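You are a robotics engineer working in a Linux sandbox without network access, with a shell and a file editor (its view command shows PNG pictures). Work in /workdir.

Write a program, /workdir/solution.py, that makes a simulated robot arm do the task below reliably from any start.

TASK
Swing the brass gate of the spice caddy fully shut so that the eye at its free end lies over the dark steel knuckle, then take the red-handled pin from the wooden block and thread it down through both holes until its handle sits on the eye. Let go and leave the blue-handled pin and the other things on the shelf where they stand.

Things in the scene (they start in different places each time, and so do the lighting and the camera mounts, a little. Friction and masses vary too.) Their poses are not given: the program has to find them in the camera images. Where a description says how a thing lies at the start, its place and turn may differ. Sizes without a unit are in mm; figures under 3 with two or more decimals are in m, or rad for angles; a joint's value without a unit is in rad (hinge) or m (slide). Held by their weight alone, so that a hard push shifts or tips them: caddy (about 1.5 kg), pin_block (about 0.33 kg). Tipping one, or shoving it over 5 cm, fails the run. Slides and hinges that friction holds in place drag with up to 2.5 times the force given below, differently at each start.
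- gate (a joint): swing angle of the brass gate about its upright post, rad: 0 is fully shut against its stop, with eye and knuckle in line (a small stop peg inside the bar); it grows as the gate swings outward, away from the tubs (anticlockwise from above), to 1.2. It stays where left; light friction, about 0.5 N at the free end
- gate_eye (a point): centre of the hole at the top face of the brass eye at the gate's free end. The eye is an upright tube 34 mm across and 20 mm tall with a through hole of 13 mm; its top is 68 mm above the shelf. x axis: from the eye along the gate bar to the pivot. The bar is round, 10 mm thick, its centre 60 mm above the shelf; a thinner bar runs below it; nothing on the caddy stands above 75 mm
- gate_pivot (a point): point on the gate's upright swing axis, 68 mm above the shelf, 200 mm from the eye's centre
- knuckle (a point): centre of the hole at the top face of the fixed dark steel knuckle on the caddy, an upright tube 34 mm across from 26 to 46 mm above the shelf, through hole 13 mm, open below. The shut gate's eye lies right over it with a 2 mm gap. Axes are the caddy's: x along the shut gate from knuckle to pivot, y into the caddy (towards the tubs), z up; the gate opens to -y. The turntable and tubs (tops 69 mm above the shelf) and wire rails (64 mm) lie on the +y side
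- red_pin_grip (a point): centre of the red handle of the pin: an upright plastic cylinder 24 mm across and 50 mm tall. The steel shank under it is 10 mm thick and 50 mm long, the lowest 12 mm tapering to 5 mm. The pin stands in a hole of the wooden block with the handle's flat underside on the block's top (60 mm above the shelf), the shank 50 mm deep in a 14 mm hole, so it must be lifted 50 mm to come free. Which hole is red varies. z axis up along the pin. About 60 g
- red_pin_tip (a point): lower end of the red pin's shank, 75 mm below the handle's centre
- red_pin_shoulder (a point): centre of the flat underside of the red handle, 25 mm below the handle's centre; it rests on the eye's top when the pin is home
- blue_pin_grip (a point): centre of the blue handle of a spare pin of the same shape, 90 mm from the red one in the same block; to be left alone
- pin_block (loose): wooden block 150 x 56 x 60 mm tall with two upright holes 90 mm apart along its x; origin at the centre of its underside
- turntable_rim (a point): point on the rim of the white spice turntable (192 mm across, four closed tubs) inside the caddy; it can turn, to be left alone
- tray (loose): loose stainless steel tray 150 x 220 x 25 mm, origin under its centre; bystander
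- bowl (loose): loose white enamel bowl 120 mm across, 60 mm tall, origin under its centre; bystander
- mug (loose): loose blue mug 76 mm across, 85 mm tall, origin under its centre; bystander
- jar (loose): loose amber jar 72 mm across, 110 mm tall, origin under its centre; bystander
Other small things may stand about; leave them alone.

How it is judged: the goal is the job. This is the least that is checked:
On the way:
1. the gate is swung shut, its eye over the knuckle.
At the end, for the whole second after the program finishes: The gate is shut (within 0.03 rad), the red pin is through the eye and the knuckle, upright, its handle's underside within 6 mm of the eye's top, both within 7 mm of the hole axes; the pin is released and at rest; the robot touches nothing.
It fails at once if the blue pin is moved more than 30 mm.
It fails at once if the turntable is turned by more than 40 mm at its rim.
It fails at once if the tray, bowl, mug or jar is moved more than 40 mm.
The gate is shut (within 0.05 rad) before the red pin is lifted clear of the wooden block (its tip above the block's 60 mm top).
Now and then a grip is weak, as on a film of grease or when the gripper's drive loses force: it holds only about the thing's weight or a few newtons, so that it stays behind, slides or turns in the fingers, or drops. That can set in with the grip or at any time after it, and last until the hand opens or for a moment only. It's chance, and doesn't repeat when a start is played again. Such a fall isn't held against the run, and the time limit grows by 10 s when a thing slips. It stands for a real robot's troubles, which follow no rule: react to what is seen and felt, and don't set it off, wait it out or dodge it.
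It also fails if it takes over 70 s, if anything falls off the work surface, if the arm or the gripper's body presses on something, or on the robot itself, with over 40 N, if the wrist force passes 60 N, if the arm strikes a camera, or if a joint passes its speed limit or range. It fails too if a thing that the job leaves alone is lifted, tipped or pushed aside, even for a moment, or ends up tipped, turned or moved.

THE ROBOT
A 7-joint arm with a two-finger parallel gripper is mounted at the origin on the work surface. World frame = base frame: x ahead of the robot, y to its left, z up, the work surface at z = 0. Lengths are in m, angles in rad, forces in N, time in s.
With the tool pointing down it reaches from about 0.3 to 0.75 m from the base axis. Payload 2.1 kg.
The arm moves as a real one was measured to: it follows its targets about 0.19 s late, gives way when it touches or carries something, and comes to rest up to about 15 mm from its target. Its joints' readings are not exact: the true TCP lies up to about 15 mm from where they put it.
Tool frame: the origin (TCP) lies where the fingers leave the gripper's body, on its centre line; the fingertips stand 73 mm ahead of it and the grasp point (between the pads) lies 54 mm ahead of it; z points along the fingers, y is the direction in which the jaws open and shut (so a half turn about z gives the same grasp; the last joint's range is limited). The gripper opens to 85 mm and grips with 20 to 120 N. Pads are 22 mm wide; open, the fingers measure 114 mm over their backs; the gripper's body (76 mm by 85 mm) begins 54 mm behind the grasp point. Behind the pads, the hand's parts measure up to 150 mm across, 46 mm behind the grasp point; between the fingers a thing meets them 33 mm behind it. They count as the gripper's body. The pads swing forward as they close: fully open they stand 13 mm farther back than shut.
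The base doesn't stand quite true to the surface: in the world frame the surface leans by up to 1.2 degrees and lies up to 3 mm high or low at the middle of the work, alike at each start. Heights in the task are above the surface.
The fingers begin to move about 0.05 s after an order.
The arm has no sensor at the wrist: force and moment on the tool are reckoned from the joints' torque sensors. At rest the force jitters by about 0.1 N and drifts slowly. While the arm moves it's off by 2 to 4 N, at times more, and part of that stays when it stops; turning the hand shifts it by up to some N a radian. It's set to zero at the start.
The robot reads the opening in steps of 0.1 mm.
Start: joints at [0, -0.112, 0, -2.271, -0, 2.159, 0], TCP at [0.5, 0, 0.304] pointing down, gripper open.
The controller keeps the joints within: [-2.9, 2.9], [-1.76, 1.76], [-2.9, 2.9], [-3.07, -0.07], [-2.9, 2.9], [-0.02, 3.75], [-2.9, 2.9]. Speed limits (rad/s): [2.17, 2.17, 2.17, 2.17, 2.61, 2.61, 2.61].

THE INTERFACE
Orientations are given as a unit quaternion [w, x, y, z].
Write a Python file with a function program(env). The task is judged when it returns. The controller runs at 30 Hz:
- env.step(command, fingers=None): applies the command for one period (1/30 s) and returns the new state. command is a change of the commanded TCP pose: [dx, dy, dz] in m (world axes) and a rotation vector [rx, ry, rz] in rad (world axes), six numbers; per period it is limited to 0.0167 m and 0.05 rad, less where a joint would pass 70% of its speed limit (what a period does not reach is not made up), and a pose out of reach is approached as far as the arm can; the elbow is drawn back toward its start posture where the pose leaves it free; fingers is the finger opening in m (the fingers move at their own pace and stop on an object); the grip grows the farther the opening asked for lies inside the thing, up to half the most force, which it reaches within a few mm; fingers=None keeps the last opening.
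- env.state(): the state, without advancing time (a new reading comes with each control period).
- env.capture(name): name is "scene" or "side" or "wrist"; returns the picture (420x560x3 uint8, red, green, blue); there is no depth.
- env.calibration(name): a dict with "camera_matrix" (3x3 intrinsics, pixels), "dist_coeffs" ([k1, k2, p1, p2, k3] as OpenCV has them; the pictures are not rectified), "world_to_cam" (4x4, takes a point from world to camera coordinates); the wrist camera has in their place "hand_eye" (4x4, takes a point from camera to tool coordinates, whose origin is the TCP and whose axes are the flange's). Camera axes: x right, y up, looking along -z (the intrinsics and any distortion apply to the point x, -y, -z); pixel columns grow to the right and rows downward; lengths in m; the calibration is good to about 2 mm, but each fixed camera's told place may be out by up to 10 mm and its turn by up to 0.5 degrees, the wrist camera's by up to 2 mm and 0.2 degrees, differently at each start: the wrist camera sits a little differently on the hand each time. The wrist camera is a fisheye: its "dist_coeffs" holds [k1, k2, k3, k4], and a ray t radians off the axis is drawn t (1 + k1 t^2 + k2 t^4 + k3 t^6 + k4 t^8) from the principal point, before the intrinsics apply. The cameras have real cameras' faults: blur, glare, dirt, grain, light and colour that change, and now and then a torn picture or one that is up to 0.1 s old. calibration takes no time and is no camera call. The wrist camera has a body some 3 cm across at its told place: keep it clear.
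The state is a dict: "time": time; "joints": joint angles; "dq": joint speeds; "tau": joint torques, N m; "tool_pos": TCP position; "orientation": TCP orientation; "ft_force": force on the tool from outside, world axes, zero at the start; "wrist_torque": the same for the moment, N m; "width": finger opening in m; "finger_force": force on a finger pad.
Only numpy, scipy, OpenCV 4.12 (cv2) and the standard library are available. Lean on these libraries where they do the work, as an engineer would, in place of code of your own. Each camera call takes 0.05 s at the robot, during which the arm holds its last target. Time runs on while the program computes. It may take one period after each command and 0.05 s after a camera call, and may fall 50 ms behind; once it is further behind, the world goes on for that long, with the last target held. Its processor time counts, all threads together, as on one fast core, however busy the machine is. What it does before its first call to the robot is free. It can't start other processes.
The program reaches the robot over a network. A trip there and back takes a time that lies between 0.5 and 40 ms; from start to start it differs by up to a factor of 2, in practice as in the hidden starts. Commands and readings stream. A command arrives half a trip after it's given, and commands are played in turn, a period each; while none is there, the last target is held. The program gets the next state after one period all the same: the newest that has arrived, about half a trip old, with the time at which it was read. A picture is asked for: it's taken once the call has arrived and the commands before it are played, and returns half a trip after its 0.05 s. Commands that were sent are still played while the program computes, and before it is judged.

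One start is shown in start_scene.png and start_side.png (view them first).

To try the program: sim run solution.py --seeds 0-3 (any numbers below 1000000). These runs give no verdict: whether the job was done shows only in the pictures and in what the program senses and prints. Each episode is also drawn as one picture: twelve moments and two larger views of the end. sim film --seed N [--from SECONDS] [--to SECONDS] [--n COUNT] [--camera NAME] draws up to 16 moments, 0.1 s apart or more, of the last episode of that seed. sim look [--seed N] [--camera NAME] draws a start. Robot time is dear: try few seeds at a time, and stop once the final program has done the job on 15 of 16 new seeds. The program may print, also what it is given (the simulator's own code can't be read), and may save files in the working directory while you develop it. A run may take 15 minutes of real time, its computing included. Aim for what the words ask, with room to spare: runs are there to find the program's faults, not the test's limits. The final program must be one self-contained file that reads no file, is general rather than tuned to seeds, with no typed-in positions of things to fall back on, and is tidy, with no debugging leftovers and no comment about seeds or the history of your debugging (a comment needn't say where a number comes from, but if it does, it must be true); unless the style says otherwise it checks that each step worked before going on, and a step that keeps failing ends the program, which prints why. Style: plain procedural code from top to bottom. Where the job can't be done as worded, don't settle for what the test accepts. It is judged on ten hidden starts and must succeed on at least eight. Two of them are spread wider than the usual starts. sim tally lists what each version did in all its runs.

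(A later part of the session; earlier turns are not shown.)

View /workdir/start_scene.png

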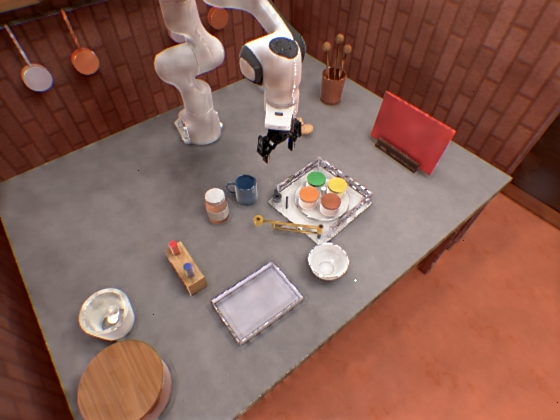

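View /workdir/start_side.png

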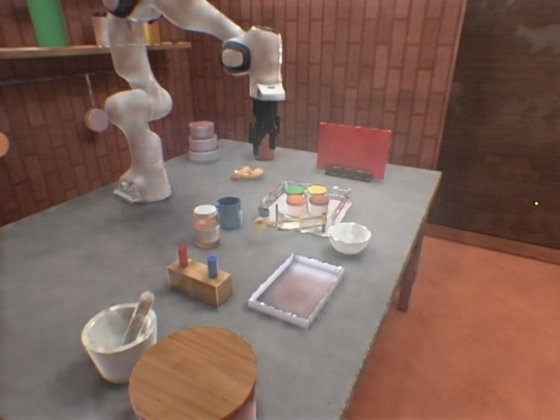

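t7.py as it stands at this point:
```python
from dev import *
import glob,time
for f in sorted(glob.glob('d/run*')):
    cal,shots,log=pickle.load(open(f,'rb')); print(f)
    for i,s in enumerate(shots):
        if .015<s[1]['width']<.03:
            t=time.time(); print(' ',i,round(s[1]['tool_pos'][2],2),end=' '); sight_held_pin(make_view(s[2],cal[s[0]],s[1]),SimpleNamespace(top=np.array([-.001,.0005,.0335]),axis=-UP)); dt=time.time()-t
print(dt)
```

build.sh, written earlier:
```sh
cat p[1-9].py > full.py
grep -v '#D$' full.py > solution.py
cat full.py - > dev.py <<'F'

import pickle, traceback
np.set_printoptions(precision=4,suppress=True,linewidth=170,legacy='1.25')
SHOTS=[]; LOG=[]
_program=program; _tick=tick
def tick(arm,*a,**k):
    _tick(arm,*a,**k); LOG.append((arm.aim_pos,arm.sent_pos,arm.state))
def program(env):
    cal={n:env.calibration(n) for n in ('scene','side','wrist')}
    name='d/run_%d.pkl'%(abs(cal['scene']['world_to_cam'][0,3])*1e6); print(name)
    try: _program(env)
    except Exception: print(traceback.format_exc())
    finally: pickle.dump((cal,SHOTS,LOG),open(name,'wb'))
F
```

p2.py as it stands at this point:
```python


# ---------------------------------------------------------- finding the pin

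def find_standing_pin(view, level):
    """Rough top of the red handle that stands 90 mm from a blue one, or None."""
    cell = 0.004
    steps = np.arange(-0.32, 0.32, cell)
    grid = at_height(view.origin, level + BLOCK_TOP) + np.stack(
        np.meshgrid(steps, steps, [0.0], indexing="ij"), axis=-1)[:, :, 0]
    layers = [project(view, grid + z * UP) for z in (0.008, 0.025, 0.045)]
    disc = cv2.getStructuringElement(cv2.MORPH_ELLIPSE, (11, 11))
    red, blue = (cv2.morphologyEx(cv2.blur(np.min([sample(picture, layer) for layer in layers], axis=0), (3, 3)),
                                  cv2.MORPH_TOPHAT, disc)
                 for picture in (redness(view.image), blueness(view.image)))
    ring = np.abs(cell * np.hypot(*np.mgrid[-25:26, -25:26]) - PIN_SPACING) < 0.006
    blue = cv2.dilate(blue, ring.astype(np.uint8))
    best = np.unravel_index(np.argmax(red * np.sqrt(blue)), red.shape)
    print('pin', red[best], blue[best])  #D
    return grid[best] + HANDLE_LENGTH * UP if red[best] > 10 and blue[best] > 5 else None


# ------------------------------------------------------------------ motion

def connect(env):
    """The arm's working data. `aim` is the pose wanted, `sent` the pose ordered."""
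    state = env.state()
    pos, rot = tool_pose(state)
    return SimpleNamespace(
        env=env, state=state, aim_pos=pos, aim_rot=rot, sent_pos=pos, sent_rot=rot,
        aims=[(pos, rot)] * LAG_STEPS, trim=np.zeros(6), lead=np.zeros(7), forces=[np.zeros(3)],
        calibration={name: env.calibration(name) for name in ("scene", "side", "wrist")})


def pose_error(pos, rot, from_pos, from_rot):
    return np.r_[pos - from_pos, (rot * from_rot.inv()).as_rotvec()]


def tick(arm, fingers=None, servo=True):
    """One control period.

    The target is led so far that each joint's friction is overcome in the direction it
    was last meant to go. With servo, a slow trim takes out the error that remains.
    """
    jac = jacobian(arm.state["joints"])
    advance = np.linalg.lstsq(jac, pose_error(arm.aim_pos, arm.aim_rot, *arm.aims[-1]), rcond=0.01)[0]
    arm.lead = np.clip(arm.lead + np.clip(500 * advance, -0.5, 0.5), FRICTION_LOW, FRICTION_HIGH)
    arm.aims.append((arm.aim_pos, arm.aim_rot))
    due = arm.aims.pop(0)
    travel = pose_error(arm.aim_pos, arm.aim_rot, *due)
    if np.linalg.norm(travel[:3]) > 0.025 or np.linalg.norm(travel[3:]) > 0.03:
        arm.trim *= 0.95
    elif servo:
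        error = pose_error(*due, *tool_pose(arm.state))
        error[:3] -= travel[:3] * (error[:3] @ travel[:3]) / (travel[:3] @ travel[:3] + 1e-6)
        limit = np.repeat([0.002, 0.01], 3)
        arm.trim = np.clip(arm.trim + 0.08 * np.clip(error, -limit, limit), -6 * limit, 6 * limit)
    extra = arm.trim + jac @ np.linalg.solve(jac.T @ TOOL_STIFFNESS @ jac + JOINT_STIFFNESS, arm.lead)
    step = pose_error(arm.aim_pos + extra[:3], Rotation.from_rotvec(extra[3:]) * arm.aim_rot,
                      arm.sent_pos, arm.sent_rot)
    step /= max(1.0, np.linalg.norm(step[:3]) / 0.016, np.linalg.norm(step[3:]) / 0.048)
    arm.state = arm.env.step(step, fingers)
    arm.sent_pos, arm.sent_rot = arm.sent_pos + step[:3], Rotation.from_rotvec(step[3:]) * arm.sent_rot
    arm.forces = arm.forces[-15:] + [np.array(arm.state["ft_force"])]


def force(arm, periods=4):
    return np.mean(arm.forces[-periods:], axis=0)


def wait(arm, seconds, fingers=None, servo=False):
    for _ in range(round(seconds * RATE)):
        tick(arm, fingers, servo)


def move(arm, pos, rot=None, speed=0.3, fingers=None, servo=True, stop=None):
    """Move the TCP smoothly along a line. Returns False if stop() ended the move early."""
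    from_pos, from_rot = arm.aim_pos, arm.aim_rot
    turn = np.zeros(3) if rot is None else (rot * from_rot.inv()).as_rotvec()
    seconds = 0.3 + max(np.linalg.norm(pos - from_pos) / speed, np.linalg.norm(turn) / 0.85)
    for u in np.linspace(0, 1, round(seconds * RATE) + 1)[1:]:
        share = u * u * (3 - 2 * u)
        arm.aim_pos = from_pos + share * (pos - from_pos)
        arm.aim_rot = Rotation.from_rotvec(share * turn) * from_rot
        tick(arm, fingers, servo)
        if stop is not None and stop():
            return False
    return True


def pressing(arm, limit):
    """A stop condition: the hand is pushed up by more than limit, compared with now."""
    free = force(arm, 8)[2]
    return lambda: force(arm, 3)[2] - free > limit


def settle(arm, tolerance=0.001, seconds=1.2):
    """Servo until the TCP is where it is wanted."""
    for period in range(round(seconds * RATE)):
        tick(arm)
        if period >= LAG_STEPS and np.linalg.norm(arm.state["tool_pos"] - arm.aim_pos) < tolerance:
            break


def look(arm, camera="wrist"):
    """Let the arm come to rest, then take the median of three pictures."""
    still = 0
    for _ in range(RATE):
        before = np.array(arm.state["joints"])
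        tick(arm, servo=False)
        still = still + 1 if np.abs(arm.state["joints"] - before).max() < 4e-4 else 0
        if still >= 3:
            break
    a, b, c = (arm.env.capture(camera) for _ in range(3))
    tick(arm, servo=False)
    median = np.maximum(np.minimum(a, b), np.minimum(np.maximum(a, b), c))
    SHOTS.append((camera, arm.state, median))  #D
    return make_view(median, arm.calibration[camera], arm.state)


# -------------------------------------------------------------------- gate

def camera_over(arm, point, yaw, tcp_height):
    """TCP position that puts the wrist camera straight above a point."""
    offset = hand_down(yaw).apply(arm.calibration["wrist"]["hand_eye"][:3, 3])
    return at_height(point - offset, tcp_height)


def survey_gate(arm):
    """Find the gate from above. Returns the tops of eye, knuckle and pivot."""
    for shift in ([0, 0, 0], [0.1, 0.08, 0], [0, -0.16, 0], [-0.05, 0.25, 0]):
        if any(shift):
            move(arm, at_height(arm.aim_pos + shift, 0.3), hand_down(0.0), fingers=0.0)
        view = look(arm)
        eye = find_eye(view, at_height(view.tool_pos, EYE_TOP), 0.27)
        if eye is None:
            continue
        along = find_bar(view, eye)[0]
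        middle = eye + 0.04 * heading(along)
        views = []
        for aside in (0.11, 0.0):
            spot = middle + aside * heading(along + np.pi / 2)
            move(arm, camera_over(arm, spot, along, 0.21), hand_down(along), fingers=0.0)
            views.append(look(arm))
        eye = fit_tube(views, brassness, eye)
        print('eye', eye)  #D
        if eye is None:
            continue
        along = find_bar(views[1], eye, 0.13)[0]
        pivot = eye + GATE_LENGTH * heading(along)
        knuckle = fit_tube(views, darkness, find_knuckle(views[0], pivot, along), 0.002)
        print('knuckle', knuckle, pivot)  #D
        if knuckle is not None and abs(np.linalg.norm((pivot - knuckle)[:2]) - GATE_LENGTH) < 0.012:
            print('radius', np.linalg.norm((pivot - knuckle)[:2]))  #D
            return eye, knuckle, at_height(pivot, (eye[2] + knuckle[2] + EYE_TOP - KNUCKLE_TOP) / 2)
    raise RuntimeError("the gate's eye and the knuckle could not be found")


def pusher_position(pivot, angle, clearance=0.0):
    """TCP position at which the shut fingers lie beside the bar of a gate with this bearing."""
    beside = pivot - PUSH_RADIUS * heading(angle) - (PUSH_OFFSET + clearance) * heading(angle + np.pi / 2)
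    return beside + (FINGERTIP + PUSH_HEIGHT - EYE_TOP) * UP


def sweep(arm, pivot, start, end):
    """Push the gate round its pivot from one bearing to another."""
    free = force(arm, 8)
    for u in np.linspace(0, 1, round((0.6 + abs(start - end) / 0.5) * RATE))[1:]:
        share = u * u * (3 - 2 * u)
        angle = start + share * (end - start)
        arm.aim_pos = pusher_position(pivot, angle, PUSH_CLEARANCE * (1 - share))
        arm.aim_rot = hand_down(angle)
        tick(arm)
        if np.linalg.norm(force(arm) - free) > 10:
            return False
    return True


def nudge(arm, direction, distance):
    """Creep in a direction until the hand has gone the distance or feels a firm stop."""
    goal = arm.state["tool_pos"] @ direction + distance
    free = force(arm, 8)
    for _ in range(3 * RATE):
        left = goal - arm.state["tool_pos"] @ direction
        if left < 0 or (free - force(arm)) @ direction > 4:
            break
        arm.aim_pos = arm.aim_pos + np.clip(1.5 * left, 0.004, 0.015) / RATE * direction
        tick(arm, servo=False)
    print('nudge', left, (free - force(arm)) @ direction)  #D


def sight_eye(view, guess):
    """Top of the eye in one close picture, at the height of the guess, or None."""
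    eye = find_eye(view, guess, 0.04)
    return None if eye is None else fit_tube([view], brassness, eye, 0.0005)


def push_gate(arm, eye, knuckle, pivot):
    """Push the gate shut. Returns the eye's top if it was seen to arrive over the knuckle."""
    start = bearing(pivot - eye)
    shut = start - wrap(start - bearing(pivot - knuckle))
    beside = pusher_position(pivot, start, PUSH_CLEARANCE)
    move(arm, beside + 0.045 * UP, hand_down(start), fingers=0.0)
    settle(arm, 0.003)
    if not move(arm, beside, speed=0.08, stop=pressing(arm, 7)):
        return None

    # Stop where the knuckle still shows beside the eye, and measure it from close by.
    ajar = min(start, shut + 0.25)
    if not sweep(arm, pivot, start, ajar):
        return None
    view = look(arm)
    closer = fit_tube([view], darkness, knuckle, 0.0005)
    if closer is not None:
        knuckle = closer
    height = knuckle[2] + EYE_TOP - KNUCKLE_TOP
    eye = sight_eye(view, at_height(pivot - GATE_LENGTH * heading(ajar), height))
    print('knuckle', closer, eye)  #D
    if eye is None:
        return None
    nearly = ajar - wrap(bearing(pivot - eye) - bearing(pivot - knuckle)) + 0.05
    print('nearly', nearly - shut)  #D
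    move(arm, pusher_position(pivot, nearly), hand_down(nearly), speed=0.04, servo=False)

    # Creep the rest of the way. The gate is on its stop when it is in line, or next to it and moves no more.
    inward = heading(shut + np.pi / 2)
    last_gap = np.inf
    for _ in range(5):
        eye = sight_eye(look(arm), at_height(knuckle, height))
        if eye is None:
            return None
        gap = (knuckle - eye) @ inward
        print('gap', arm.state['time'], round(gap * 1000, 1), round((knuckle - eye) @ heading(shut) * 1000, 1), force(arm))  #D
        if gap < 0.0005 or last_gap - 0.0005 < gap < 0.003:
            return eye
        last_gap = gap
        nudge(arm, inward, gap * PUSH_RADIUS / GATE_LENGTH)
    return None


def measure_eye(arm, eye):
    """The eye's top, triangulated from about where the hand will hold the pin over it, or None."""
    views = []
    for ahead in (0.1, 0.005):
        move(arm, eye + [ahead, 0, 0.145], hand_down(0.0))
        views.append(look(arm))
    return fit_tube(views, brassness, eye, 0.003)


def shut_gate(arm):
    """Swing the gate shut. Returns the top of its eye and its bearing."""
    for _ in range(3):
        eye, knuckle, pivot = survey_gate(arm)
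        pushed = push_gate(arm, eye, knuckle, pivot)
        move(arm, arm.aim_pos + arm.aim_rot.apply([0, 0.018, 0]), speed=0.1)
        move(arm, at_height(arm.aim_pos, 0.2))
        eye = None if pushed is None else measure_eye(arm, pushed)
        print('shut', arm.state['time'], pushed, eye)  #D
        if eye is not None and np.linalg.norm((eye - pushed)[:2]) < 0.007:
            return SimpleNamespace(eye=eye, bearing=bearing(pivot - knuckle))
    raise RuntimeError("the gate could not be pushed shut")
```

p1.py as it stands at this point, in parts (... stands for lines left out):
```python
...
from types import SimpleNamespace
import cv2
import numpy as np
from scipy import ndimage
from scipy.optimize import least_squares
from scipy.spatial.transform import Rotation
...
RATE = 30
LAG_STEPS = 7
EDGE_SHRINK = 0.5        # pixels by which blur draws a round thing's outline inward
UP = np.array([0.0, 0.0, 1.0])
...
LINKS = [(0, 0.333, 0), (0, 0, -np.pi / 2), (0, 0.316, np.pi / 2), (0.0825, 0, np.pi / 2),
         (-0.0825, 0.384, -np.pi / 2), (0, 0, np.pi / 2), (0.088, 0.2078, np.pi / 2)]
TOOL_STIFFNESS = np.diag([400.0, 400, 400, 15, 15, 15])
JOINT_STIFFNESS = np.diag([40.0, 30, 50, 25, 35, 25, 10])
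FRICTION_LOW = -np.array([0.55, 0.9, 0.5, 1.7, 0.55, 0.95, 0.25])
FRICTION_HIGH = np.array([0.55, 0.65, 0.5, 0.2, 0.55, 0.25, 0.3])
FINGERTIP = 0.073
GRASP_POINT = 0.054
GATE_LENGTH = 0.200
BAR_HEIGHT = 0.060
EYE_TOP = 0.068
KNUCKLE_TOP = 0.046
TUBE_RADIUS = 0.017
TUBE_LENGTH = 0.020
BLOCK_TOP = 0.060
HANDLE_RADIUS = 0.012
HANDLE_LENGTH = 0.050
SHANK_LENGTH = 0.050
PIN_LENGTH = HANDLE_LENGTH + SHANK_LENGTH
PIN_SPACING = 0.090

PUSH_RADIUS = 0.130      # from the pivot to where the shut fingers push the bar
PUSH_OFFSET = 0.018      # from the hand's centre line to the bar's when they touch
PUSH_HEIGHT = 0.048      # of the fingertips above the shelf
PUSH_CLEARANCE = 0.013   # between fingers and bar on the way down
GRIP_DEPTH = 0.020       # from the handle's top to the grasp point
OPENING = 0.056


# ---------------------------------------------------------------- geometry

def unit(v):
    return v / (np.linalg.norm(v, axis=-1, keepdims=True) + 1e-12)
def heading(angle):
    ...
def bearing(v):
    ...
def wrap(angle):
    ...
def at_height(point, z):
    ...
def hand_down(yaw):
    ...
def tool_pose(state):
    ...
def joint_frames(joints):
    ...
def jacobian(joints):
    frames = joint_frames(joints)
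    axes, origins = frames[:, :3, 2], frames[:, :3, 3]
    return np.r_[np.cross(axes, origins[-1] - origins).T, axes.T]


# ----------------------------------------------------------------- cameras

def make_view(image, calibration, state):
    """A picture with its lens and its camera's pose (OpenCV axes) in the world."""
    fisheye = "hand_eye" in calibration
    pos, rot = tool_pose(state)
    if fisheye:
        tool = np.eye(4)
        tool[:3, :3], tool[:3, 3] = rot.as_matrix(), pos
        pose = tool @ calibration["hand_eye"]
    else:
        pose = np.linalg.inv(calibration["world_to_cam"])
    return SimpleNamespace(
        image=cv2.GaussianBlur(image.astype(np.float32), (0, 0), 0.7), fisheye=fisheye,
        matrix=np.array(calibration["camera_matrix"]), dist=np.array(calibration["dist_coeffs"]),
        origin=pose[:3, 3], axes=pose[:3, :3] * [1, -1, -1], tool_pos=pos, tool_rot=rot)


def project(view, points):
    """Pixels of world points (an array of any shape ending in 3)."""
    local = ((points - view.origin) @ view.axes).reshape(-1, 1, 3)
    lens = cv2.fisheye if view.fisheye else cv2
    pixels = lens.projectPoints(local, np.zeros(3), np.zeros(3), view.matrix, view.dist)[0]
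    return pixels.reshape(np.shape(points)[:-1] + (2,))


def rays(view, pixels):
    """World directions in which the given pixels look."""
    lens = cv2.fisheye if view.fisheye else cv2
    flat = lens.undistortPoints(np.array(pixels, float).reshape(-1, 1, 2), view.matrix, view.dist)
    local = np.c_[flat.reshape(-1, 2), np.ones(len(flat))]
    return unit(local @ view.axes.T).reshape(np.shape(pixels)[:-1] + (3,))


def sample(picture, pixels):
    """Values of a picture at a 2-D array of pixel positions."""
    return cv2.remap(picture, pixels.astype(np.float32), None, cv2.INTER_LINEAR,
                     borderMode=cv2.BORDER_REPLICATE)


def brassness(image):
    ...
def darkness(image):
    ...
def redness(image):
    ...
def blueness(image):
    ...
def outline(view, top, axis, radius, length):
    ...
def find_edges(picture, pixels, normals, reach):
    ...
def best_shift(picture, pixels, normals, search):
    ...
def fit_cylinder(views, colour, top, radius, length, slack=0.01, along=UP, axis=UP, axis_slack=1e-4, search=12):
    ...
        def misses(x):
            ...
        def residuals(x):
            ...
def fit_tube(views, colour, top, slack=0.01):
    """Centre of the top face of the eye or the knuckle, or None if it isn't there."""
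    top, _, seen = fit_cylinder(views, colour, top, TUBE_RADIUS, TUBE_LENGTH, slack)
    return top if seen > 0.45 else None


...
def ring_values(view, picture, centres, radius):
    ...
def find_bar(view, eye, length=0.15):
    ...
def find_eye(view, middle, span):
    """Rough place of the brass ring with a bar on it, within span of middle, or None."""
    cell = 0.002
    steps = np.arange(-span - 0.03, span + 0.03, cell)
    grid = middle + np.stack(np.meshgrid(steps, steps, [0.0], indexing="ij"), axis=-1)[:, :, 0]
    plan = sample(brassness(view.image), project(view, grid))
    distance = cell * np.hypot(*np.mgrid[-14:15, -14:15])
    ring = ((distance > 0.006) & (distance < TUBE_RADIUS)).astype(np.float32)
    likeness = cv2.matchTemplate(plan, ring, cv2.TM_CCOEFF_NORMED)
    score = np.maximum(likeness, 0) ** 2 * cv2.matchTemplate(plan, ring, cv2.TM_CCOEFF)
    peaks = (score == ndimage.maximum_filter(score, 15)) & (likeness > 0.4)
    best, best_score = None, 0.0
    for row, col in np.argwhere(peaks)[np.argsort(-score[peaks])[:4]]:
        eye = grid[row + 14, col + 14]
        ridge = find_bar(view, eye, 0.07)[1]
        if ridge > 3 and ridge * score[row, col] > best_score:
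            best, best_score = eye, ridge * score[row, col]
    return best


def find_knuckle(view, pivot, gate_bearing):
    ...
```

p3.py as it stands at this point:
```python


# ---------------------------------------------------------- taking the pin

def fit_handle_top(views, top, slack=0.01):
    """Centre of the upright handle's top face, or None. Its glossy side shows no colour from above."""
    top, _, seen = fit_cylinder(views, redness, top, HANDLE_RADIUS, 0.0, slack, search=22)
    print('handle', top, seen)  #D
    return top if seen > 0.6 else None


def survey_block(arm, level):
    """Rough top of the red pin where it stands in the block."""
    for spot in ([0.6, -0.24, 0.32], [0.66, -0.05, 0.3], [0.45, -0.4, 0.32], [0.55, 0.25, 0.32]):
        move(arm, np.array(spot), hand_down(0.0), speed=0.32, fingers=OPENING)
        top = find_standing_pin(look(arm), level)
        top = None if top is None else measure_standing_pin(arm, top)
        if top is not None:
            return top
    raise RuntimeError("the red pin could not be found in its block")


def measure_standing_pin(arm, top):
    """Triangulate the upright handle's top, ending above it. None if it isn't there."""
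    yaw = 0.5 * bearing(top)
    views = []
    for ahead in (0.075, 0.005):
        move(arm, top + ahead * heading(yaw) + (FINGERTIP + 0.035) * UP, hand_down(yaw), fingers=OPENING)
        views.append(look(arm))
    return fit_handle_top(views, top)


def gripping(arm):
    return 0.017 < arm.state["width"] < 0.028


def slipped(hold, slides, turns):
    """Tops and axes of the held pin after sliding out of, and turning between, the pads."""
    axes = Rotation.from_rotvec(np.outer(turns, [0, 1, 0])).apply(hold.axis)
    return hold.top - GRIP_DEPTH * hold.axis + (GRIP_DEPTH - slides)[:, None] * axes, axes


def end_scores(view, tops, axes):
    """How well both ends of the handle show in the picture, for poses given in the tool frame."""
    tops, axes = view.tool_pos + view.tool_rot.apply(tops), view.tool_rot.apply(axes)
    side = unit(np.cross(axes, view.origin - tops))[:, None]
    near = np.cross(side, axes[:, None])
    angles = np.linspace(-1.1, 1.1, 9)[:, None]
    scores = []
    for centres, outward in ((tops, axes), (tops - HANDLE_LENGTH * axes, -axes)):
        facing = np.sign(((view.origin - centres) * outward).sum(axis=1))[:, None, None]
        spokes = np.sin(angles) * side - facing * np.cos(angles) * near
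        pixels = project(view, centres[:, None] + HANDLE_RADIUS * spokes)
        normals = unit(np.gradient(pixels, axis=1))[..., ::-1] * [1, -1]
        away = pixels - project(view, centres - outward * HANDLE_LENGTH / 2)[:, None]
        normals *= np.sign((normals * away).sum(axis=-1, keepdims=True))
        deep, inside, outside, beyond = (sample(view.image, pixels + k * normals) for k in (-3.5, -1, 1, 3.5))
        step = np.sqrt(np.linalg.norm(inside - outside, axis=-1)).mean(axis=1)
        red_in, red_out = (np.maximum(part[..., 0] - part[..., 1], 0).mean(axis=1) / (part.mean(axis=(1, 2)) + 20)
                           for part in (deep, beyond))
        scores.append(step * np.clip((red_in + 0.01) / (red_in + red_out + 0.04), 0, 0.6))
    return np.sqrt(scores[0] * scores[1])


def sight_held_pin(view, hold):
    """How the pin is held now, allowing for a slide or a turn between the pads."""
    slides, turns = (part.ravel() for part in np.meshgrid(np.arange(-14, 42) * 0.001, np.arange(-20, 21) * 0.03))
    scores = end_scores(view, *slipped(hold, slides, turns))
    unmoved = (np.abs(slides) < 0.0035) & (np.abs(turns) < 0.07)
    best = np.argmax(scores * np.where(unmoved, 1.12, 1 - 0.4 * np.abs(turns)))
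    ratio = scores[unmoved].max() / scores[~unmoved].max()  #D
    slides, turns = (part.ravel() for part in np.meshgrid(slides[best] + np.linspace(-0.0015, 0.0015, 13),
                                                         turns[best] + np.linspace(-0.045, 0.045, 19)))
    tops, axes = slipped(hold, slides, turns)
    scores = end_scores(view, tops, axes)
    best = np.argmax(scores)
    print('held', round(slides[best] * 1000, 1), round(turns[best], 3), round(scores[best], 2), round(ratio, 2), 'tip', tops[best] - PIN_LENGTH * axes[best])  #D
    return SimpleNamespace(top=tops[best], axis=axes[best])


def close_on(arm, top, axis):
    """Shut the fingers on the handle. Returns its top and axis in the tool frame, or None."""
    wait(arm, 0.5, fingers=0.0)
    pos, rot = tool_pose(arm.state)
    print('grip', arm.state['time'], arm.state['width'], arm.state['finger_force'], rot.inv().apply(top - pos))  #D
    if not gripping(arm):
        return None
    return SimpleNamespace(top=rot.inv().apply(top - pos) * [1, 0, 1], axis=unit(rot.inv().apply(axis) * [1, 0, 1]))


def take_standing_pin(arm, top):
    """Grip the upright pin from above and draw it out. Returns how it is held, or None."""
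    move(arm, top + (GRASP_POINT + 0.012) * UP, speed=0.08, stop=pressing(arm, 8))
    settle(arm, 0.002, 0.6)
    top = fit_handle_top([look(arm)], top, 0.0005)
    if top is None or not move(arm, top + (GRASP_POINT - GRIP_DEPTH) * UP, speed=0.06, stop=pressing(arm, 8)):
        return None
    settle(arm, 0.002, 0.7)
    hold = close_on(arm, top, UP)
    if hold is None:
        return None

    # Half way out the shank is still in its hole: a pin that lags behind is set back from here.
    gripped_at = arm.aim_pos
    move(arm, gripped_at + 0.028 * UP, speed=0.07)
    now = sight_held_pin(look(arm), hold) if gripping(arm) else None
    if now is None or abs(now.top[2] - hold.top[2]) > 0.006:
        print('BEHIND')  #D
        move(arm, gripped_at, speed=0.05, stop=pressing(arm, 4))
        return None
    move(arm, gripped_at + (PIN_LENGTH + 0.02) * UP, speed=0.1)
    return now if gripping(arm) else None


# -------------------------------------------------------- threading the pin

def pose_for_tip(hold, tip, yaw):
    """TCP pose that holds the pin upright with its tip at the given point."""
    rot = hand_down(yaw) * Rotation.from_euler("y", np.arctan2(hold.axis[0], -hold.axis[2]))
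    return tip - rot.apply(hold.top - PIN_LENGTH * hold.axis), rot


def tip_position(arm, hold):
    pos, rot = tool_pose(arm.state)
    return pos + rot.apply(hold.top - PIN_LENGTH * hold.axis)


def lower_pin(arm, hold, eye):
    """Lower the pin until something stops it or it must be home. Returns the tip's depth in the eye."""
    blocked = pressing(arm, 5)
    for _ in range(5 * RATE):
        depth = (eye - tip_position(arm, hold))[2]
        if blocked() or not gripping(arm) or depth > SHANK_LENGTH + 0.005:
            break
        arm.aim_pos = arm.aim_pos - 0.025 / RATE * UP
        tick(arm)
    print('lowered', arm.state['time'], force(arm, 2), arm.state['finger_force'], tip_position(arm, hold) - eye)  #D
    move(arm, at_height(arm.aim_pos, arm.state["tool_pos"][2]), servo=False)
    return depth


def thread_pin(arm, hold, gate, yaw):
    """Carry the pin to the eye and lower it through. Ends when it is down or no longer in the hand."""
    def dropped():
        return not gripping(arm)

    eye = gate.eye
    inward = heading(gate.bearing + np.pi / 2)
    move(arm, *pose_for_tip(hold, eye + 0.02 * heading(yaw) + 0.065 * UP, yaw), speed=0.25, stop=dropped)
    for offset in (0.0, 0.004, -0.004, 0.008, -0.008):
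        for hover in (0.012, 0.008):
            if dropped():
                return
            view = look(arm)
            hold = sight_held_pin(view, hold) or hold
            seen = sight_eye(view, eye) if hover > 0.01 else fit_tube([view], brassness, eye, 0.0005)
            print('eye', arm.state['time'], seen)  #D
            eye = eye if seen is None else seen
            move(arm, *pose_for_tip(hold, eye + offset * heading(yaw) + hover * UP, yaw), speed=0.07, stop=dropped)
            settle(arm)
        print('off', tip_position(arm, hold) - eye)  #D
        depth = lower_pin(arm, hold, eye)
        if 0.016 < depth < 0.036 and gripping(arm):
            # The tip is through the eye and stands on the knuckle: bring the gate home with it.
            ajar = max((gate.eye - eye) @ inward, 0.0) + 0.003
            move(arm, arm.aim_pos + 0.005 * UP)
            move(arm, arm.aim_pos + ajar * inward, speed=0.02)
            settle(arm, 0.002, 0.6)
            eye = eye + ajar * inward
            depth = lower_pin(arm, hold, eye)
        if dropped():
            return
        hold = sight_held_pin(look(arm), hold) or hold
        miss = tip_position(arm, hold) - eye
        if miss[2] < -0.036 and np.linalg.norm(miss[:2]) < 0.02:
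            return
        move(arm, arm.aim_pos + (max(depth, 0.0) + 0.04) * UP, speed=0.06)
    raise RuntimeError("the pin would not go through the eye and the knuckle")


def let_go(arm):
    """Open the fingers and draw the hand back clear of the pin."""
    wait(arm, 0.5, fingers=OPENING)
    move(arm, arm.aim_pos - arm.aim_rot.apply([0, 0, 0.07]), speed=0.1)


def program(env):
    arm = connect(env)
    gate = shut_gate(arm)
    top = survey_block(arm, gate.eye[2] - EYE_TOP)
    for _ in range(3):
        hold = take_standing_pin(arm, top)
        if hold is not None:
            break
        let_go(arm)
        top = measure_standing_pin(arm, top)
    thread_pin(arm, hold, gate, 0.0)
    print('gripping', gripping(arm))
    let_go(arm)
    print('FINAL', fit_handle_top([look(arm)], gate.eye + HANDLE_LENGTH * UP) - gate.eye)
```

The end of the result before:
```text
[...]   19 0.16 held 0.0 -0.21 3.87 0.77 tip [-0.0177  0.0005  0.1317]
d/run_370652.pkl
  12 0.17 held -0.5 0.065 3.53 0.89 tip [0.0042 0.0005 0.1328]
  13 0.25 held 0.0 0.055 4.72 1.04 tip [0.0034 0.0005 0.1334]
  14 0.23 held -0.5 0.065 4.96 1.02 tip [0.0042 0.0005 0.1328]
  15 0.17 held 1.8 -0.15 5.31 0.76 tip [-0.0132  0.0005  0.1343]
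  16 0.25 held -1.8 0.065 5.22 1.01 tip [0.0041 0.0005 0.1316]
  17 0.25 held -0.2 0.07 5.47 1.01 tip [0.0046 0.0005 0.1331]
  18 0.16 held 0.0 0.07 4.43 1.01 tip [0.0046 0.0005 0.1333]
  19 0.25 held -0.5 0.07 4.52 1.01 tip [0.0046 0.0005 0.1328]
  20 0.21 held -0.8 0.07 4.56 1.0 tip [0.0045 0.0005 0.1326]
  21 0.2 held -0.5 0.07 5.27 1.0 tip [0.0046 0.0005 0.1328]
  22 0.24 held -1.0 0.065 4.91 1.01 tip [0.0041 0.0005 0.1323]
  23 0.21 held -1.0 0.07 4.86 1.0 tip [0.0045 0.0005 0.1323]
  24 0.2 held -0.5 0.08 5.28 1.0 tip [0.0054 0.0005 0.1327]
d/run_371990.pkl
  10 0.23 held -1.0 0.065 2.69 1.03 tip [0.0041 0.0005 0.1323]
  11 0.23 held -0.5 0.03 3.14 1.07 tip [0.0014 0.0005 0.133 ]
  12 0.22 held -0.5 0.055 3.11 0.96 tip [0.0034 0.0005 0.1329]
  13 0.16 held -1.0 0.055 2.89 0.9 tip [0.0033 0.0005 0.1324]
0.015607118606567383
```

```bash
cd /workdir; python - <<'E'
s=open('p2.py').read()
a=s.index("    if np.linalg.norm(travel[:3]) > 0.025"); b=s.index("    step = pose_error")
s=s[:a]+'''    error = np.zeros(6)
    pace = np.linalg.norm(travel[:3])
    if pace > 0.025 or np.linalg.norm(travel[3:]) > 0.03:
        arm.trim *= 0.93
    elif servo:
        error = pose_error(*due, *tool_pose(arm.state))
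        error[:3] -= travel[:3] * (error[:3] @ travel[:3]) / (pace ** 2 + 1e-7)
        limit = np.repeat([0.004, 0.012], 3)
        error = np.clip(error, -limit, limit)
        arm.trim = np.clip(arm.trim + 0.08 * error, -3 * limit, 4 * limit)
    stiffness = jac.T @ TOOL_STIFFNESS @ jac + JOINT_STIFFNESS
    extra = arm.trim + 0.5 * error + jac @ np.linalg.solve(stiffness, arm.lead)
'''+s[b:]
s=s.replace("With servo, a slow trim takes out the error that remains.","With servo, feedback takes out the error across the path.")
a=s.index("def settle"); b=s.index("# -------------------------------------------------------------------- gate")
s=s[:a]+'''def settle(arm, tolerance=0.002, seconds=0.9):
    """Servo until the TCP is where it is wanted."""
    for period in range(round(seconds * RATE)):
        tick(arm)
        if period >= LAG_STEPS and np.linalg.norm(arm.state["tool_pos"] - arm.aim_pos) < tolerance:
            break


def look(arm):
    """Let the hand come to rest, then take the median of three wrist pictures."""
    still = 0
    for _ in range(RATE):
        before = tool_pose(arm.state)
        tick(arm, servo=False)
        creep = pose_error(*tool_pose(arm.state), *before)
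        still = still + 1 if np.linalg.norm(creep[:3]) + 0.15 * np.linalg.norm(creep[3:]) < 3.5e-4 else 0
        if still >= 3:
            break
    a, b, c = (arm.env.capture("wrist") for _ in range(3))
    median = np.maximum(np.minimum(a, b), np.minimum(np.maximum(a, b), c))
    SHOTS.append(('wrist', arm.state, median))  #D
    view = make_view(median, arm.calibration, arm.state)
    tick(arm, servo=False)
    return view


'''+s[b:]
s=s.replace('''calibration={name: env.calibration(name) for name in ("scene", "side", "wrist")})''','''calibration=env.calibration("wrist"))''').replace('arm.calibration["wrist"]["hand_eye"]','arm.calibration["hand_eye"]')
s=s.replace('''    eye = find_eye(view, guess, 0.04)
    return None if eye is None else fit_tube([view], brassness, eye, 0.0005)''','''    eye = fit_tube([view], brassness, guess, 0.0005)
    if eye is None:
        guess = find_eye(view, guess, 0.05)
        eye = None if guess is None else fit_tube([view], brassness, guess, 0.0005)
    return eye''')
open('p2.py','w').write(s)

s=open('p1.py').read()
a=s.index("def make_view"); b=s.index("def sample")
s=s[:a]+'''def make_view(image, calibration, state):
    """A wrist picture with its lens and its camera's pose (OpenCV axes) in the world."""
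    pos, rot = tool_pose(state)
    mount = calibration["hand_eye"]
    return SimpleNamespace(
        image=cv2.GaussianBlur(image.astype(np.float32), (0, 0), 0.7),
        matrix=np.array(calibration["camera_matrix"]), dist=np.array(calibration["dist_coeffs"]),
        origin=pos + rot.apply(mount[:3, 3]), axes=rot.as_matrix() @ mount[:3, :3] * [1, -1, -1],
        tool_pos=pos, tool_rot=rot)


def project(view, points):
    """Pixels of world points (an array of any shape ending in 3)."""
    local = ((points - view.origin) @ view.axes).reshape(-1, 1, 3)
    pixels = cv2.fisheye.projectPoints(local, np.zeros(3), np.zeros(3), view.matrix, view.dist)[0]
    return pixels.reshape(np.shape(points)[:-1] + (2,))


def level_grid(middle, span, cell):
    """A square grid of points in the level plane through middle."""
    steps = np.arange(-span, span, cell)
    return middle + np.stack(np.meshgrid(steps, steps, [0.0], indexing="ij"), axis=-1)[:, :, 0]


'''+s[b:]
s=s.replace('''    steps = np.arange(-span - 0.03, span + 0.03, cell)
    grid = middle + np.stack(np.meshgrid(steps, steps, [0.0], indexing="ij"), axis=-1)[:, :, 0]
''','''    grid = level_grid(middle, span + 0.03, cell)
''').replace("return top if seen > 0.45 else None","print('  tube seen', round(seen, 2)) if seen < 0.65 else 0  #D\n    return top if seen > 0.5 else None")
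s=s.replace("- cameras","-- camera")
open('p1.py','w').write(s)
s=open('p2.py').read()
s=s.replace('''    steps = np.arange(-0.32, 0.32, cell)
    grid = at_height(view.origin, level + BLOCK_TOP) + np.stack(
        np.meshgrid(steps, steps, [0.0], indexing="ij"), axis=-1)[:, :, 0]
''','''    grid = level_grid(at_height(view.origin, level + BLOCK_TOP), 0.32, cell)
''')
open('p2.py','w').write(s)

s=open('p3.py').read()
a=s.index("def sight_held_pin"); b=s.index("def close_on"); c=s.index("def take_standing_pin")
s=s[:a]+'''def sight_held_pin(view, grip):
    """How the pin is held now, given how it was gripped: it may have slid or turned between the pads."""
    slides, turns = (part.ravel() for part in np.meshgrid(np.arange(-14, 42) * 0.001, np.arange(-20, 21) * 0.03))
    unmoved = (np.abs(slides) < 0.0035) & (np.abs(turns) < 0.07)
    odds = np.where(unmoved, 1.15, 1 - 0.4 * np.abs(turns))
    best = np.argmax(odds * end_scores(view, *slipped(grip, slides, turns)))
    slides, turns, asides = (part.ravel() for part in np.meshgrid(
        slides[best] + np.linspace(-0.0015, 0.0015, 7), turns[best] + np.linspace(-0.04, 0.04, 11),
        np.linspace(-0.003, 0.003, 13)))
    tops, axes = slipped(grip, slides, turns)
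    scores = end_scores(view, tops + np.outer(asides, [0, 1, 0]), axes)
    slide, turn, aside = np.average([slides, turns, asides], axis=1, weights=(scores / scores.max()) ** 60)
    print('held', round(slide * 1000, 1), round(turn, 3), round(aside * 1000, 1), round(scores.max(), 2))  #D
    turn -= np.clip(turn / 2, -0.03, 0.03)  # a small turn is as likely the picture's error as the pin's
    tops, axes = slipped(grip, np.array([slide]), np.array([turn]))
    return SimpleNamespace(top=tops[0] + [0, aside, 0], axis=axes[0], slide=slide)


'''+s[b:c]+'''def take_standing_pin(arm, top):
    """Grip the upright pin from above and draw it out. Returns the grip, or None if the pin is gone."""
    for _ in range(4):
        move(arm, top + (GRASP_POINT + 0.014) * UP, speed=0.08)
        top = fit_handle_top([look(arm)], top, 0.0005)
        if top is None:
            return None
        grip_pos = top + (GRASP_POINT - GRIP_DEPTH) * UP
        if not move(arm, grip_pos, speed=0.05, stop=pressing(arm, 7)):
            continue
        settle(arm)
        grip = close_on(arm, top, UP)
        if grip is not None:
            # Half way out the shank is still in its hole: a weakly held pin is set back from there.
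            move(arm, grip_pos + 0.026 * UP, speed=0.05)
            view = look(arm)
            if gripping(arm) and arm.state["finger_force"] > 15 and sight_held_pin(view, grip).slide < 0.008:
                move(arm, grip_pos + (PIN_LENGTH + 0.02) * UP, speed=0.1)
                if gripping(arm):
                    return grip
            else:
                move(arm, grip_pos + 0.008 * UP, speed=0.06, stop=pressing(arm, 4))
        print('REGRIP')  #D
        wait(arm, 0.5, fingers=OPENING)
    raise RuntimeError("the pin could not be gripped and drawn out")


def find_fallen_pin(view, level):
    """Top and axis of the red handle where it lies, either way round, or None."""
    cell = 0.004
    grid = level_grid(at_height(view.origin, level + HANDLE_RADIUS), 0.4, cell)
    plan = cv2.blur(sample(redness(view.image), project(view, grid)), (3, 3))
    plan = cv2.morphologyEx(plan, cv2.MORPH_TOPHAT, cv2.getStructuringElement(cv2.MORPH_ELLIPSE, (11, 11)))
    score = cv2.GaussianBlur(plan, (0, 0), 2)
    reach = np.linalg.norm(grid[..., :2], axis=-1)
    peaks = (score == ndimage.maximum_filter(score, 15)) & (score > 6) & (reach > 0.3) & (reach < 0.78)
    for row, col in np.argwhere(peaks)[np.argsort(-score[peaks])[:3]]:
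        labels = ndimage.label(score > 0.5 * score[row, col])[0]
        blob = grid[labels == labels[row, col]]
        axis = np.linalg.svd(blob - blob.mean(axis=0), full_matrices=False)[2][0]
        top, axis, seen = fit_cylinder([view], redness, blob.mean(axis=0) + axis * HANDLE_LENGTH / 2,
                                       HANDLE_RADIUS, HANDLE_LENGTH, 0.003, axis=axis, axis_slack=0.05)
        print('fallen?', score[row, col], top, axis, seen)  #D
        if seen > 0.55:
            return top, axis
    return None


def shank_contrast(view, start, direction):
    """How much a strip like the shank, leaving start in this direction, differs from its two sides."""
    line = start + np.outer(np.linspace(0.012, 0.042, 12), direction)
    aside = unit(np.cross(direction, view.origin - start))
    strips = sample(view.image, project(view, line + np.linspace(-0.014, 0.014, 15)[:, None, None] * aside))
    return np.linalg.norm(np.diff(np.median(strips, axis=1), axis=0)[2:-2], axis=-1).sum()


def measure_fallen_pin(arm, top, axis):
    """Triangulate the lying handle and see at which end its shank is. Returns top and axis, or None."""
    middle = top - axis * HANDLE_LENGTH / 2
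    yaw = bearing(middle)
    views = []
    for aside in (0.05, -0.05):
        spot = middle - 0.03 * heading(yaw) + aside * heading(yaw + np.pi / 2)
        move(arm, camera_over(arm, spot, yaw, 0.22), hand_down(yaw))
        views.append(look(arm))
    top, axis, seen = fit_cylinder(views, redness, top, HANDLE_RADIUS, HANDLE_LENGTH, 0.02,
                                   axis=axis, axis_slack=0.1, search=20)
    bottom = top - axis * HANDLE_LENGTH
    votes = sum(shank_contrast(view, bottom, -axis) - shank_contrast(view, top, axis) for view in views)
    print('fallen', arm.state['time'], top, axis, seen, [(shank_contrast(view, bottom, -axis), shank_contrast(view, top, axis)) for view in views])  #D
    if seen < 0.45:
        return None
    return (top, axis) if votes > 0 else (bottom, -axis)


def take_fallen_pin(arm, top, axis):
    """Pick up the lying pin with the hand leaning back, so that it can be turned upright. Returns the grip or None."""
    spot = top - GRIP_DEPTH * axis
    yaw = bearing(spot) + np.clip(wrap(bearing(-axis) - bearing(spot)), -2.65, 2.65)
    rot = hand_down(yaw) * Rotation.from_euler("y", PICK_LEAN)
    grip_pos = spot - rot.apply([0, 0, FINGERTIP - 0.008])
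    move(arm, at_height(grip_pos, 0.22), rot, fingers=0.044)
    grip = None
    if move(arm, grip_pos + 0.04 * UP, speed=0.1, stop=pressing(arm, 6)):
        closer, turned, seen = fit_cylinder([look(arm)], redness, top, HANDLE_RADIUS, HANDLE_LENGTH, 0.001,
                                            axis=axis, axis_slack=0.01)
        print('closer', closer, turned, seen)  #D
        if seen > 0.45:
            grip_pos, top = grip_pos + closer - top, closer
        move(arm, grip_pos - 0.002 * UP, speed=0.04, stop=pressing(arm, 5))
        wait(arm, 0.3)
        print('down', arm.state['tool_pos'] - grip_pos, force(arm))  #D
        if arm.state["tool_pos"][2] < grip_pos[2] + 0.009:
            grip = close_on(arm, top, axis)
    if grip is None:
        wait(arm, 0.4, fingers=0.044)
    move(arm, at_height(arm.aim_pos, 0.25), speed=0.15)
    if grip is None or not gripping(arm):
        move(arm, arm.aim_pos, hand_down(bearing(spot)))
        return None
    if abs(yaw - np.pi / 2) > 2:
        move(arm, arm.aim_pos, hand_down((yaw + np.pi / 2) / 2) * Rotation.from_euler("y", PICK_LEAN))
    return grip


def retake_pin(arm, level):
    """Look for a pin that left the hand, and pick it up. Returns the grip or None."""
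    for spot in ([0.6, -0.1, 0.33], [0.55, -0.35, 0.33], [0.6, 0.15, 0.33], [0.7, -0.1, 0.28]):
        move(arm, np.array(spot), hand_down(0.0), fingers=OPENING)
        view = look(arm)
        top = find_standing_pin(view, level)
        if top is not None and fit_cylinder([view], redness, top, HANDLE_RADIUS, HANDLE_LENGTH, 0.001)[2] > 0.5:
            top = measure_standing_pin(arm, top)
            if top is not None and abs(top[2] - level - BLOCK_TOP - HANDLE_LENGTH) < 0.025:
                return take_standing_pin(arm, top)
        pin = find_fallen_pin(view, level)
        pin = None if pin is None else measure_fallen_pin(arm, *pin)
        if pin is not None:
            return take_fallen_pin(arm, *pin)
    raise RuntimeError("the pin left the hand and was not found within reach")


# -------------------------------------------------------- threading the pin

def lean_of(hold):
    """How far the hand must lean to hold the pin upright."""
    return np.arctan2(hold.axis[0], -hold.axis[2])


def pose_for_tip(hold, tip, yaw):
    """TCP pose that holds the pin upright with its tip at the given point."""
    lean = lean_of(hold)
    rot = hand_down(yaw) * Rotation.from_euler("y", lean if abs(lean) > 0.06 else 0.0)
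    return tip - rot.apply(hold.top - PIN_LENGTH * hold.axis), rot


def tip_position(arm, hold):
    pos, rot = tool_pose(arm.state)
    return pos + rot.apply(hold.top - PIN_LENGTH * hold.axis)


def lower_pin(arm, hold, hole):
    """Lower the tip into a hole until something stops it or it must be home. Returns its depth."""
    over_hole = hole - arm.aim_rot.apply(hold.top - PIN_LENGTH * hold.axis)
    blocked = pressing(arm, 6)
    for _ in range(8 * RATE):
        miss = tip_position(arm, hold) - hole
        if blocked() or not gripping(arm) or miss[2] < -SHANK_LENGTH - 0.008:
            break
        print('entry', miss) if 0 < miss[2] < 0.001 else 0  #D
        wide = 0.001 < miss[2] < 0.012 and np.linalg.norm(miss[:2]) > 0.0015
        across = at_height(over_hole - arm.aim_pos, 0.0)
        arm.aim_pos = arm.aim_pos + np.clip(0.25 * across, -0.001, 0.001) - (0.008 if wide else 0.028) / RATE * UP
        tick(arm, servo=miss[2] > -0.03)
    print('lowered', arm.state['time'], force(arm, 2), arm.state['finger_force'], miss)  #D
    return -miss[2]


def measure_eye_leaning(arm, hold, eye, yaw):
    """Triangulate the eye past the fingers of a leaning hand, which hides it from straight above."""
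    views = []
    for aside in (0.055, -0.055):
        spot = eye - 0.08 * heading(yaw) + aside * heading(yaw - np.pi / 2) + 0.055 * UP
        move(arm, *pose_for_tip(hold, spot, yaw), speed=0.25)
        views.append(look(arm))
    top, _, seen = fit_cylinder(views, brassness, eye, TUBE_RADIUS, TUBE_LENGTH, search=18)
    print('leaning eye', top, eye, seen)  #D
    return top if seen > 0.45 else eye


def thread_pin(arm, grip, gate):
    """Carry the pin to the eye and lower it through. Ends when it is down or no longer in the hand."""
    def dropped():
        return not gripping(arm)

    eye, hold = gate.eye, grip
    inward = heading(gate.bearing + np.pi / 2)
    leaning = abs(lean_of(grip)) > 0.4
    yaw = gate.bearing + np.pi / 2 if leaning else 0.0
    if leaning:
        eye = measure_eye_leaning(arm, hold, eye, yaw)
    move(arm, *pose_for_tip(hold, eye + 0.06 * UP, yaw), speed=0.25, stop=dropped)
    for ahead, aside in ((0, 0), (-0.004, 0), (0.004, 0), (0, 0.005), (0, -0.005), (-0.009, 0), (0.009, 0)):
        if dropped():
            return
        move(arm, *pose_for_tip(hold, eye + 0.032 * UP, yaw), speed=0.08, stop=pressing(arm, 6))
        view = look(arm)
        if dropped():
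            return
        hold = sight_held_pin(view, grip)
        seen = None if leaning else sight_eye(view, eye)
        print('eye', arm.state['time'], seen, force(arm, 8))  #D
        eye = eye if seen is None else seen
        hole = eye + ahead * heading(yaw) + aside * heading(yaw + np.pi / 2)
        pos, rot = pose_for_tip(hold, hole + 0.032 * UP, yaw)
        if np.linalg.norm(pos - arm.aim_pos) > 0.01 or (rot * arm.aim_rot.inv()).magnitude() > 0.01:
            move(arm, pos, rot, speed=0.05)
        depth = lower_pin(arm, hold, hole)
        if 0.016 < depth < 0.036 and not dropped():
            # The tip is through the eye and stands on the knuckle: bring the gate home with it.
            ajar = max((gate.eye - eye) @ inward, 0.0) + 0.003
            move(arm, at_height(arm.aim_pos, arm.state["tool_pos"][2] + 0.004))
            move(arm, arm.aim_pos + ajar * inward, speed=0.02)
            depth = lower_pin(arm, hold, hole + ajar * inward)
        if depth > 0.038 or dropped():
            return
        move(arm, at_height(arm.aim_pos, pos[2] + 0.01), speed=0.08)
    raise RuntimeError("the pin would not go through the eye and the knuckle")


def let_go(arm):
    """Stop pressing, open the fingers and draw the hand back clear of the pin."""
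    move(arm, at_height(arm.aim_pos, arm.state["tool_pos"][2] - 0.002), servo=False)
    wait(arm, 0.5, fingers=OPENING)
    move(arm, arm.aim_pos - arm.aim_rot.apply([0, 0, 0.06]), speed=0.1)


def check_pin(arm, gate):
    """Look at the eye from above. Returns the top of a handle that stands in it, or None."""
    home = gate.eye + HANDLE_LENGTH * UP
    height = home[2] + FINGERTIP + 0.045
    move(arm, at_height(arm.aim_pos, max(arm.aim_pos[2], height)))
    views = []
    for ahead in (0.0, 0.08):
        move(arm, at_height(home + [ahead, 0, 0], height), hand_down(0.0))
        views.append(look(arm))
    top = fit_handle_top(views, home)
    print('FINAL', arm.state['time'], None if top is None else top - home)  #D
    return top if top is not None and np.linalg.norm((top - home)[:2]) < 0.015 else None


def program(env):
    arm = connect(env)
    try:
        gate = shut_gate(arm)
        level = gate.eye[2] - EYE_TOP
        grip = take_standing_pin(arm, survey_block(arm, level))
        for _ in range(4):
            if grip is None:
                grip = retake_pin(arm, level)
                continue
            thread_pin(arm, grip, gate)
            let_go(arm)
            top = check_pin(arm, gate)
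            if top is not None and top[2] - gate.eye[2] < HANDLE_LENGTH + 0.007:
                print("done: the gate is shut and the red pin sits on its eye")
                return
            grip = None if top is None else take_standing_pin(arm, top)
        raise RuntimeError("the pin could not be brought home")
    except RuntimeError as error:
        print("stopped:", error)
'''
open('p3.py','w').write(s)
E
sed -i 's/^OPENING = 0.056/OPENING = 0.056\nPICK_LEAN = 0.5          # of the hand when it picks up a lying pin/' p1.py
sh build.sh; python t7.py | awk '/run/{printf "\n%s ",$0;next}{printf "%s ",$6}'; echo; sim run dev.py --seeds 9-12
```

```text

d/run_297984.pkl 0.5 0.2 0.3 0.2 0.2 0.2 0.4 -0.1 -0.1 -0.3 
d/run_305746.pkl 1.3 0.3 0.4 0.8 
d/run_316959.pkl -0.4 -0.4 0.0 -0.2 -0.5 -0.2 -0.2 -0.8 -0.7 -0.7 
d/run_336440.pkl -0.7 -0.3 -0.2 -0.0 
d/run_339969.pkl -0.3 -0.4 -0.9 -1.5 
d/run_343074.pkl -0.4 -0.6 -0.4 0.2 
d/run_347725.pkl 0.6 1.5 1.1 1.7 0.1 
d/run_366354.pkl 
d/run_368230.pkl -0.1 0.4 -0.6 -1.2 -1.0 
d/run_369887.pkl 1.0 1.1 0.2 0.3 -0.4 
d/run_370652.pkl 0.3 -1.2 0.2 -0.7 0.2 -0.8 -0.6 -0.5 -1.1 -0.6 -0.3 -0.6 -0.6 
d/run_371990.pkl -0.7 -0.3 -0.3 -0.1  
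seed 9: ran (39.41 s, 0.07 s of it while the program computed)
  peaks (forces smoothed over 0.04 s; joint_speed as a share of its limit): {'wrist_N': 8.75, 'joint_speed': 0.36}
  printed:
    d/run_368230.pkl
    eye [ 0.5712 -0.0577  0.0774]
    knuckle [0.4948 0.0684 0.0506] [0.691  0.1025 0.0774]
    radius 0.19915691996353793
      tube seen 0.53
    knuckle [0.4936 0.07   0.0505] [0.5099 0.0173 0.0726]
    nearly 0.023657073219976066
    gap 10.0 11.5 -0.2 [ 0.2674 -1.9602 -1.1147]
    nudge -0.00011500302959617514 -0.5806740474169556
    gap 11.5583 -0.8 0.1 [-0.0826 -1.752  -0.8387]
    shut 15.3 [0.4933 0.0708 0.0726] [0.4951 0.0704 0.073 ]
    pin 22.578396 25.48722
    handle [ 0.502 -0.396  0.125] 0.9791666666666666
    handle [ 0.5027 -0.3948  0.1249] 0.8125
    grip 24.2917 0.022686 58.67953062057495 [-0.0004 -0.0003  0.0335]
    held -1.7 0.072 -0.1 1.31
    held -0.7 0.067 -0.8 2.65
    eye 30.4 [0.4951 0.0704 0.073 ] [-0.209  -0.5228 -1.7943]
    entry [-0.0001  0.0002  0.0008]
    lowered 33.7333 [-1.7557  0.8179  4.8887] 58.98368060588837 [ 0.0012  0.0008 -0.0479]
    FORCEFALL 34.1667 2.5459477677941322 0.024054000000000002
    handle [0.4941 0.0697 0.125 ] 1.0
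    FINAL 38.075 [-0.001  -0.0007  0.002 ]
    done: the gate is shut and the red pin sits on its eye
seed 10: ran (38.15 s)
  peaks (forces smoothed over 0.04 s; joint_speed as a share of its limit): {'wrist_N': 5.91, 'joint_speed': 0.36}
  printed:
    d/run_347725.pkl
    eye [ 0.537  -0.0372  0.073 ]
    knuckle [0.5217 0.0915 0.0461] [0.7172 0.0495 0.073 ]
    radius 0.19994088154550896
      tube seen 0.6
    knuckle [0.5199 0.093  0.0461] [0.5162 0.0332 0.0682]
    nearly 0.00218132993890946
    gap 9.4833 12.7 0.2 [ 0.2744 -3.6584 -0.8565]
    nudge -1.8002680543693916e-05 0.4488422008389578
    gap 11.8583 0.2 0.6 [-2.1417 -3.6496 -0.4299]
    shut 15.5167 [0.5192 0.0929 0.068 ] [0.522  0.0927 0.071 ]
    pin 83.396255 128.24431
    handle [ 0.5392 -0.2756  0.1211] 1.0
    handle [ 0.5388 -0.2741  0.1211] 1.0
    grip 23.825 0.022686 58.632511496543884 [-0.0006  0.0002  0.0338]
    held -0.3 0.02 1.3 3.92
    held -1.1 0.072 2.2 5.45
    eye 29.4167 [0.5221 0.0931 0.071 ] [-0.8546 -0.73   -0.4361]
    entry [-0.0001 -0.0002  0.0005]
    lowered 32.5833 [-3.2465  0.1659  4.3825] 59.03747498989105 [ 0.0007  0.0004 -0.0471]
    FORCEFALL 33.0167 0.0 0.02622
    handle [0.5209 0.0931 0.1228] 0.9895833333333334
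    FINAL 36.8333 [-0.0011  0.0004  0.0018]
    done: the gate is shut and the red pin sits on its eye
seed 11: ran (39.13 s, 0.05 s of it while the program computed)
  peaks (forces smoothed over 0.04 s; joint_speed as a share of its limit): {'wrist_N': 6.63, 'joint_speed': 0.4}
  printed:
    d/run_370652.pkl
    eye [ 0.4721 -0.0235  0.0701]
    knuckle [0.4763 0.0712 0.0449] [0.6682 0.016  0.0701]
    radius 0.1997489180369059
      tube seen 0.55
    knuckle [0.4752 0.0741 0.0448] [0.4664 0.0184 0.0671]
    nearly 0.019168787510923824
    gap 9.2917 13.8 0.3 [ 0.1484 -3.7879  0.597 ]
    nudge -7.801774772450698e-05 1.8746795668353693
    gap 12.1417 -0.5 0.8 [-0.9412 -4.9805  1.3893]
    shut 15.95 [0.4746 0.0749 0.0669] [0.477  0.0757 0.0706]
    pin 32.757698 137.68262
    handle [ 0.3562 -0.2797  0.1198] 0.9895833333333334
    handle [ 0.3562 -0.2786  0.1198] 0.9791666666666666
    grip 24.6917 0.022686 58.60081672668457 [-0.0005 -0.0002  0.0335]
    held -0.1 0.044 0.6 3.69
    held -0.9 0.072 0.0 5.51
    eye 30.4583 [0.4772 0.0762 0.0706] [-0.9425 -0.0367  0.9673]
    entry [-0.0001 -0.      0.0002]
    lowered 33.625 [-0.3377 -0.3859  5.23  ] 59.07249212265015 [ 0.001   0.0003 -0.0472]
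    FORCEFALL 34.0583 2.5277435034513474 0.024054000000000002
    handle [0.4761 0.0761 0.1227] 0.9895833333333334
    FINAL 37.8 [-0.0008  0.0003  0.002 ]
    done: the gate is shut and the red pin sits on its eye
seed 12: ran (38.21 s, 0.06 s of it while the program computed)
  peaks (forces smoothed over 0.04 s; joint_speed as a share of its limit): {'wrist_N': 7.2, 'joint_speed': 0.43}
  printed:
    d/run_356935.pkl
    eye [ 0.4411 -0.0382  0.0721]
      tube seen 0.59
    knuckle [0.4306 0.0757 0.0466] [0.6262 0.0375 0.0721]
    radius 0.1993574153517178
      tube seen 0.45
    knuckle None [0.4258 0.0199 0.0689]
    nearly 0.01949022585867527
    gap 9.4333 12.7 2.1 [-0.9826 -0.821   0.9898]
    nudge -1.165518386819775e-05 0.037605166356760394
    gap 10.6833 -0.2 2.6 [-1.4852 -1.0248 -1.708 ]
    shut 14.425 [0.4281 0.0764 0.0688] [0.4305 0.076  0.0725]
    pin 18.663273 48.477676
    handle [ 0.3969 -0.3666  0.1233] 1.0
    handle [ 0.3974 -0.3656  0.1233] 1.0
    grip 23.3667 0.022686 58.607699275016785 [-0.0003 -0.0002  0.033 ]
    held -0.1 0.001 0.2 2.82
    held -1.6 0.08 0.2 3.98
    eye 29.4333 [0.4304 0.076  0.0725] [-1.3999  1.055   0.57  ]
    entry [-0.0002  0.0001  0.0003]
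    lowered 32.6667 [-1.245   1.7546  5.0457] 59.26563799381256 [ 0.0019  0.0018 -0.0472]
    FORCEFALL 33.1 2.120792157948017 0.024054000000000002
    handle [0.4298 0.0771 0.1226] 0.96875
    FINAL 36.875 [-0.0007  0.001   0.    ]
    done: the gate is shut and the red pin sits on its eye
seed 9 drawn, picture: /workdir/pics/film_24_9.png
seed 10 drawn, picture: /workdir/pics/film_24_10.png
seed 11 drawn, picture: /workdir/pics/film_24_11.png
seed 12 drawn, picture: /workdir/pics/film_24_12.png
4 run
```

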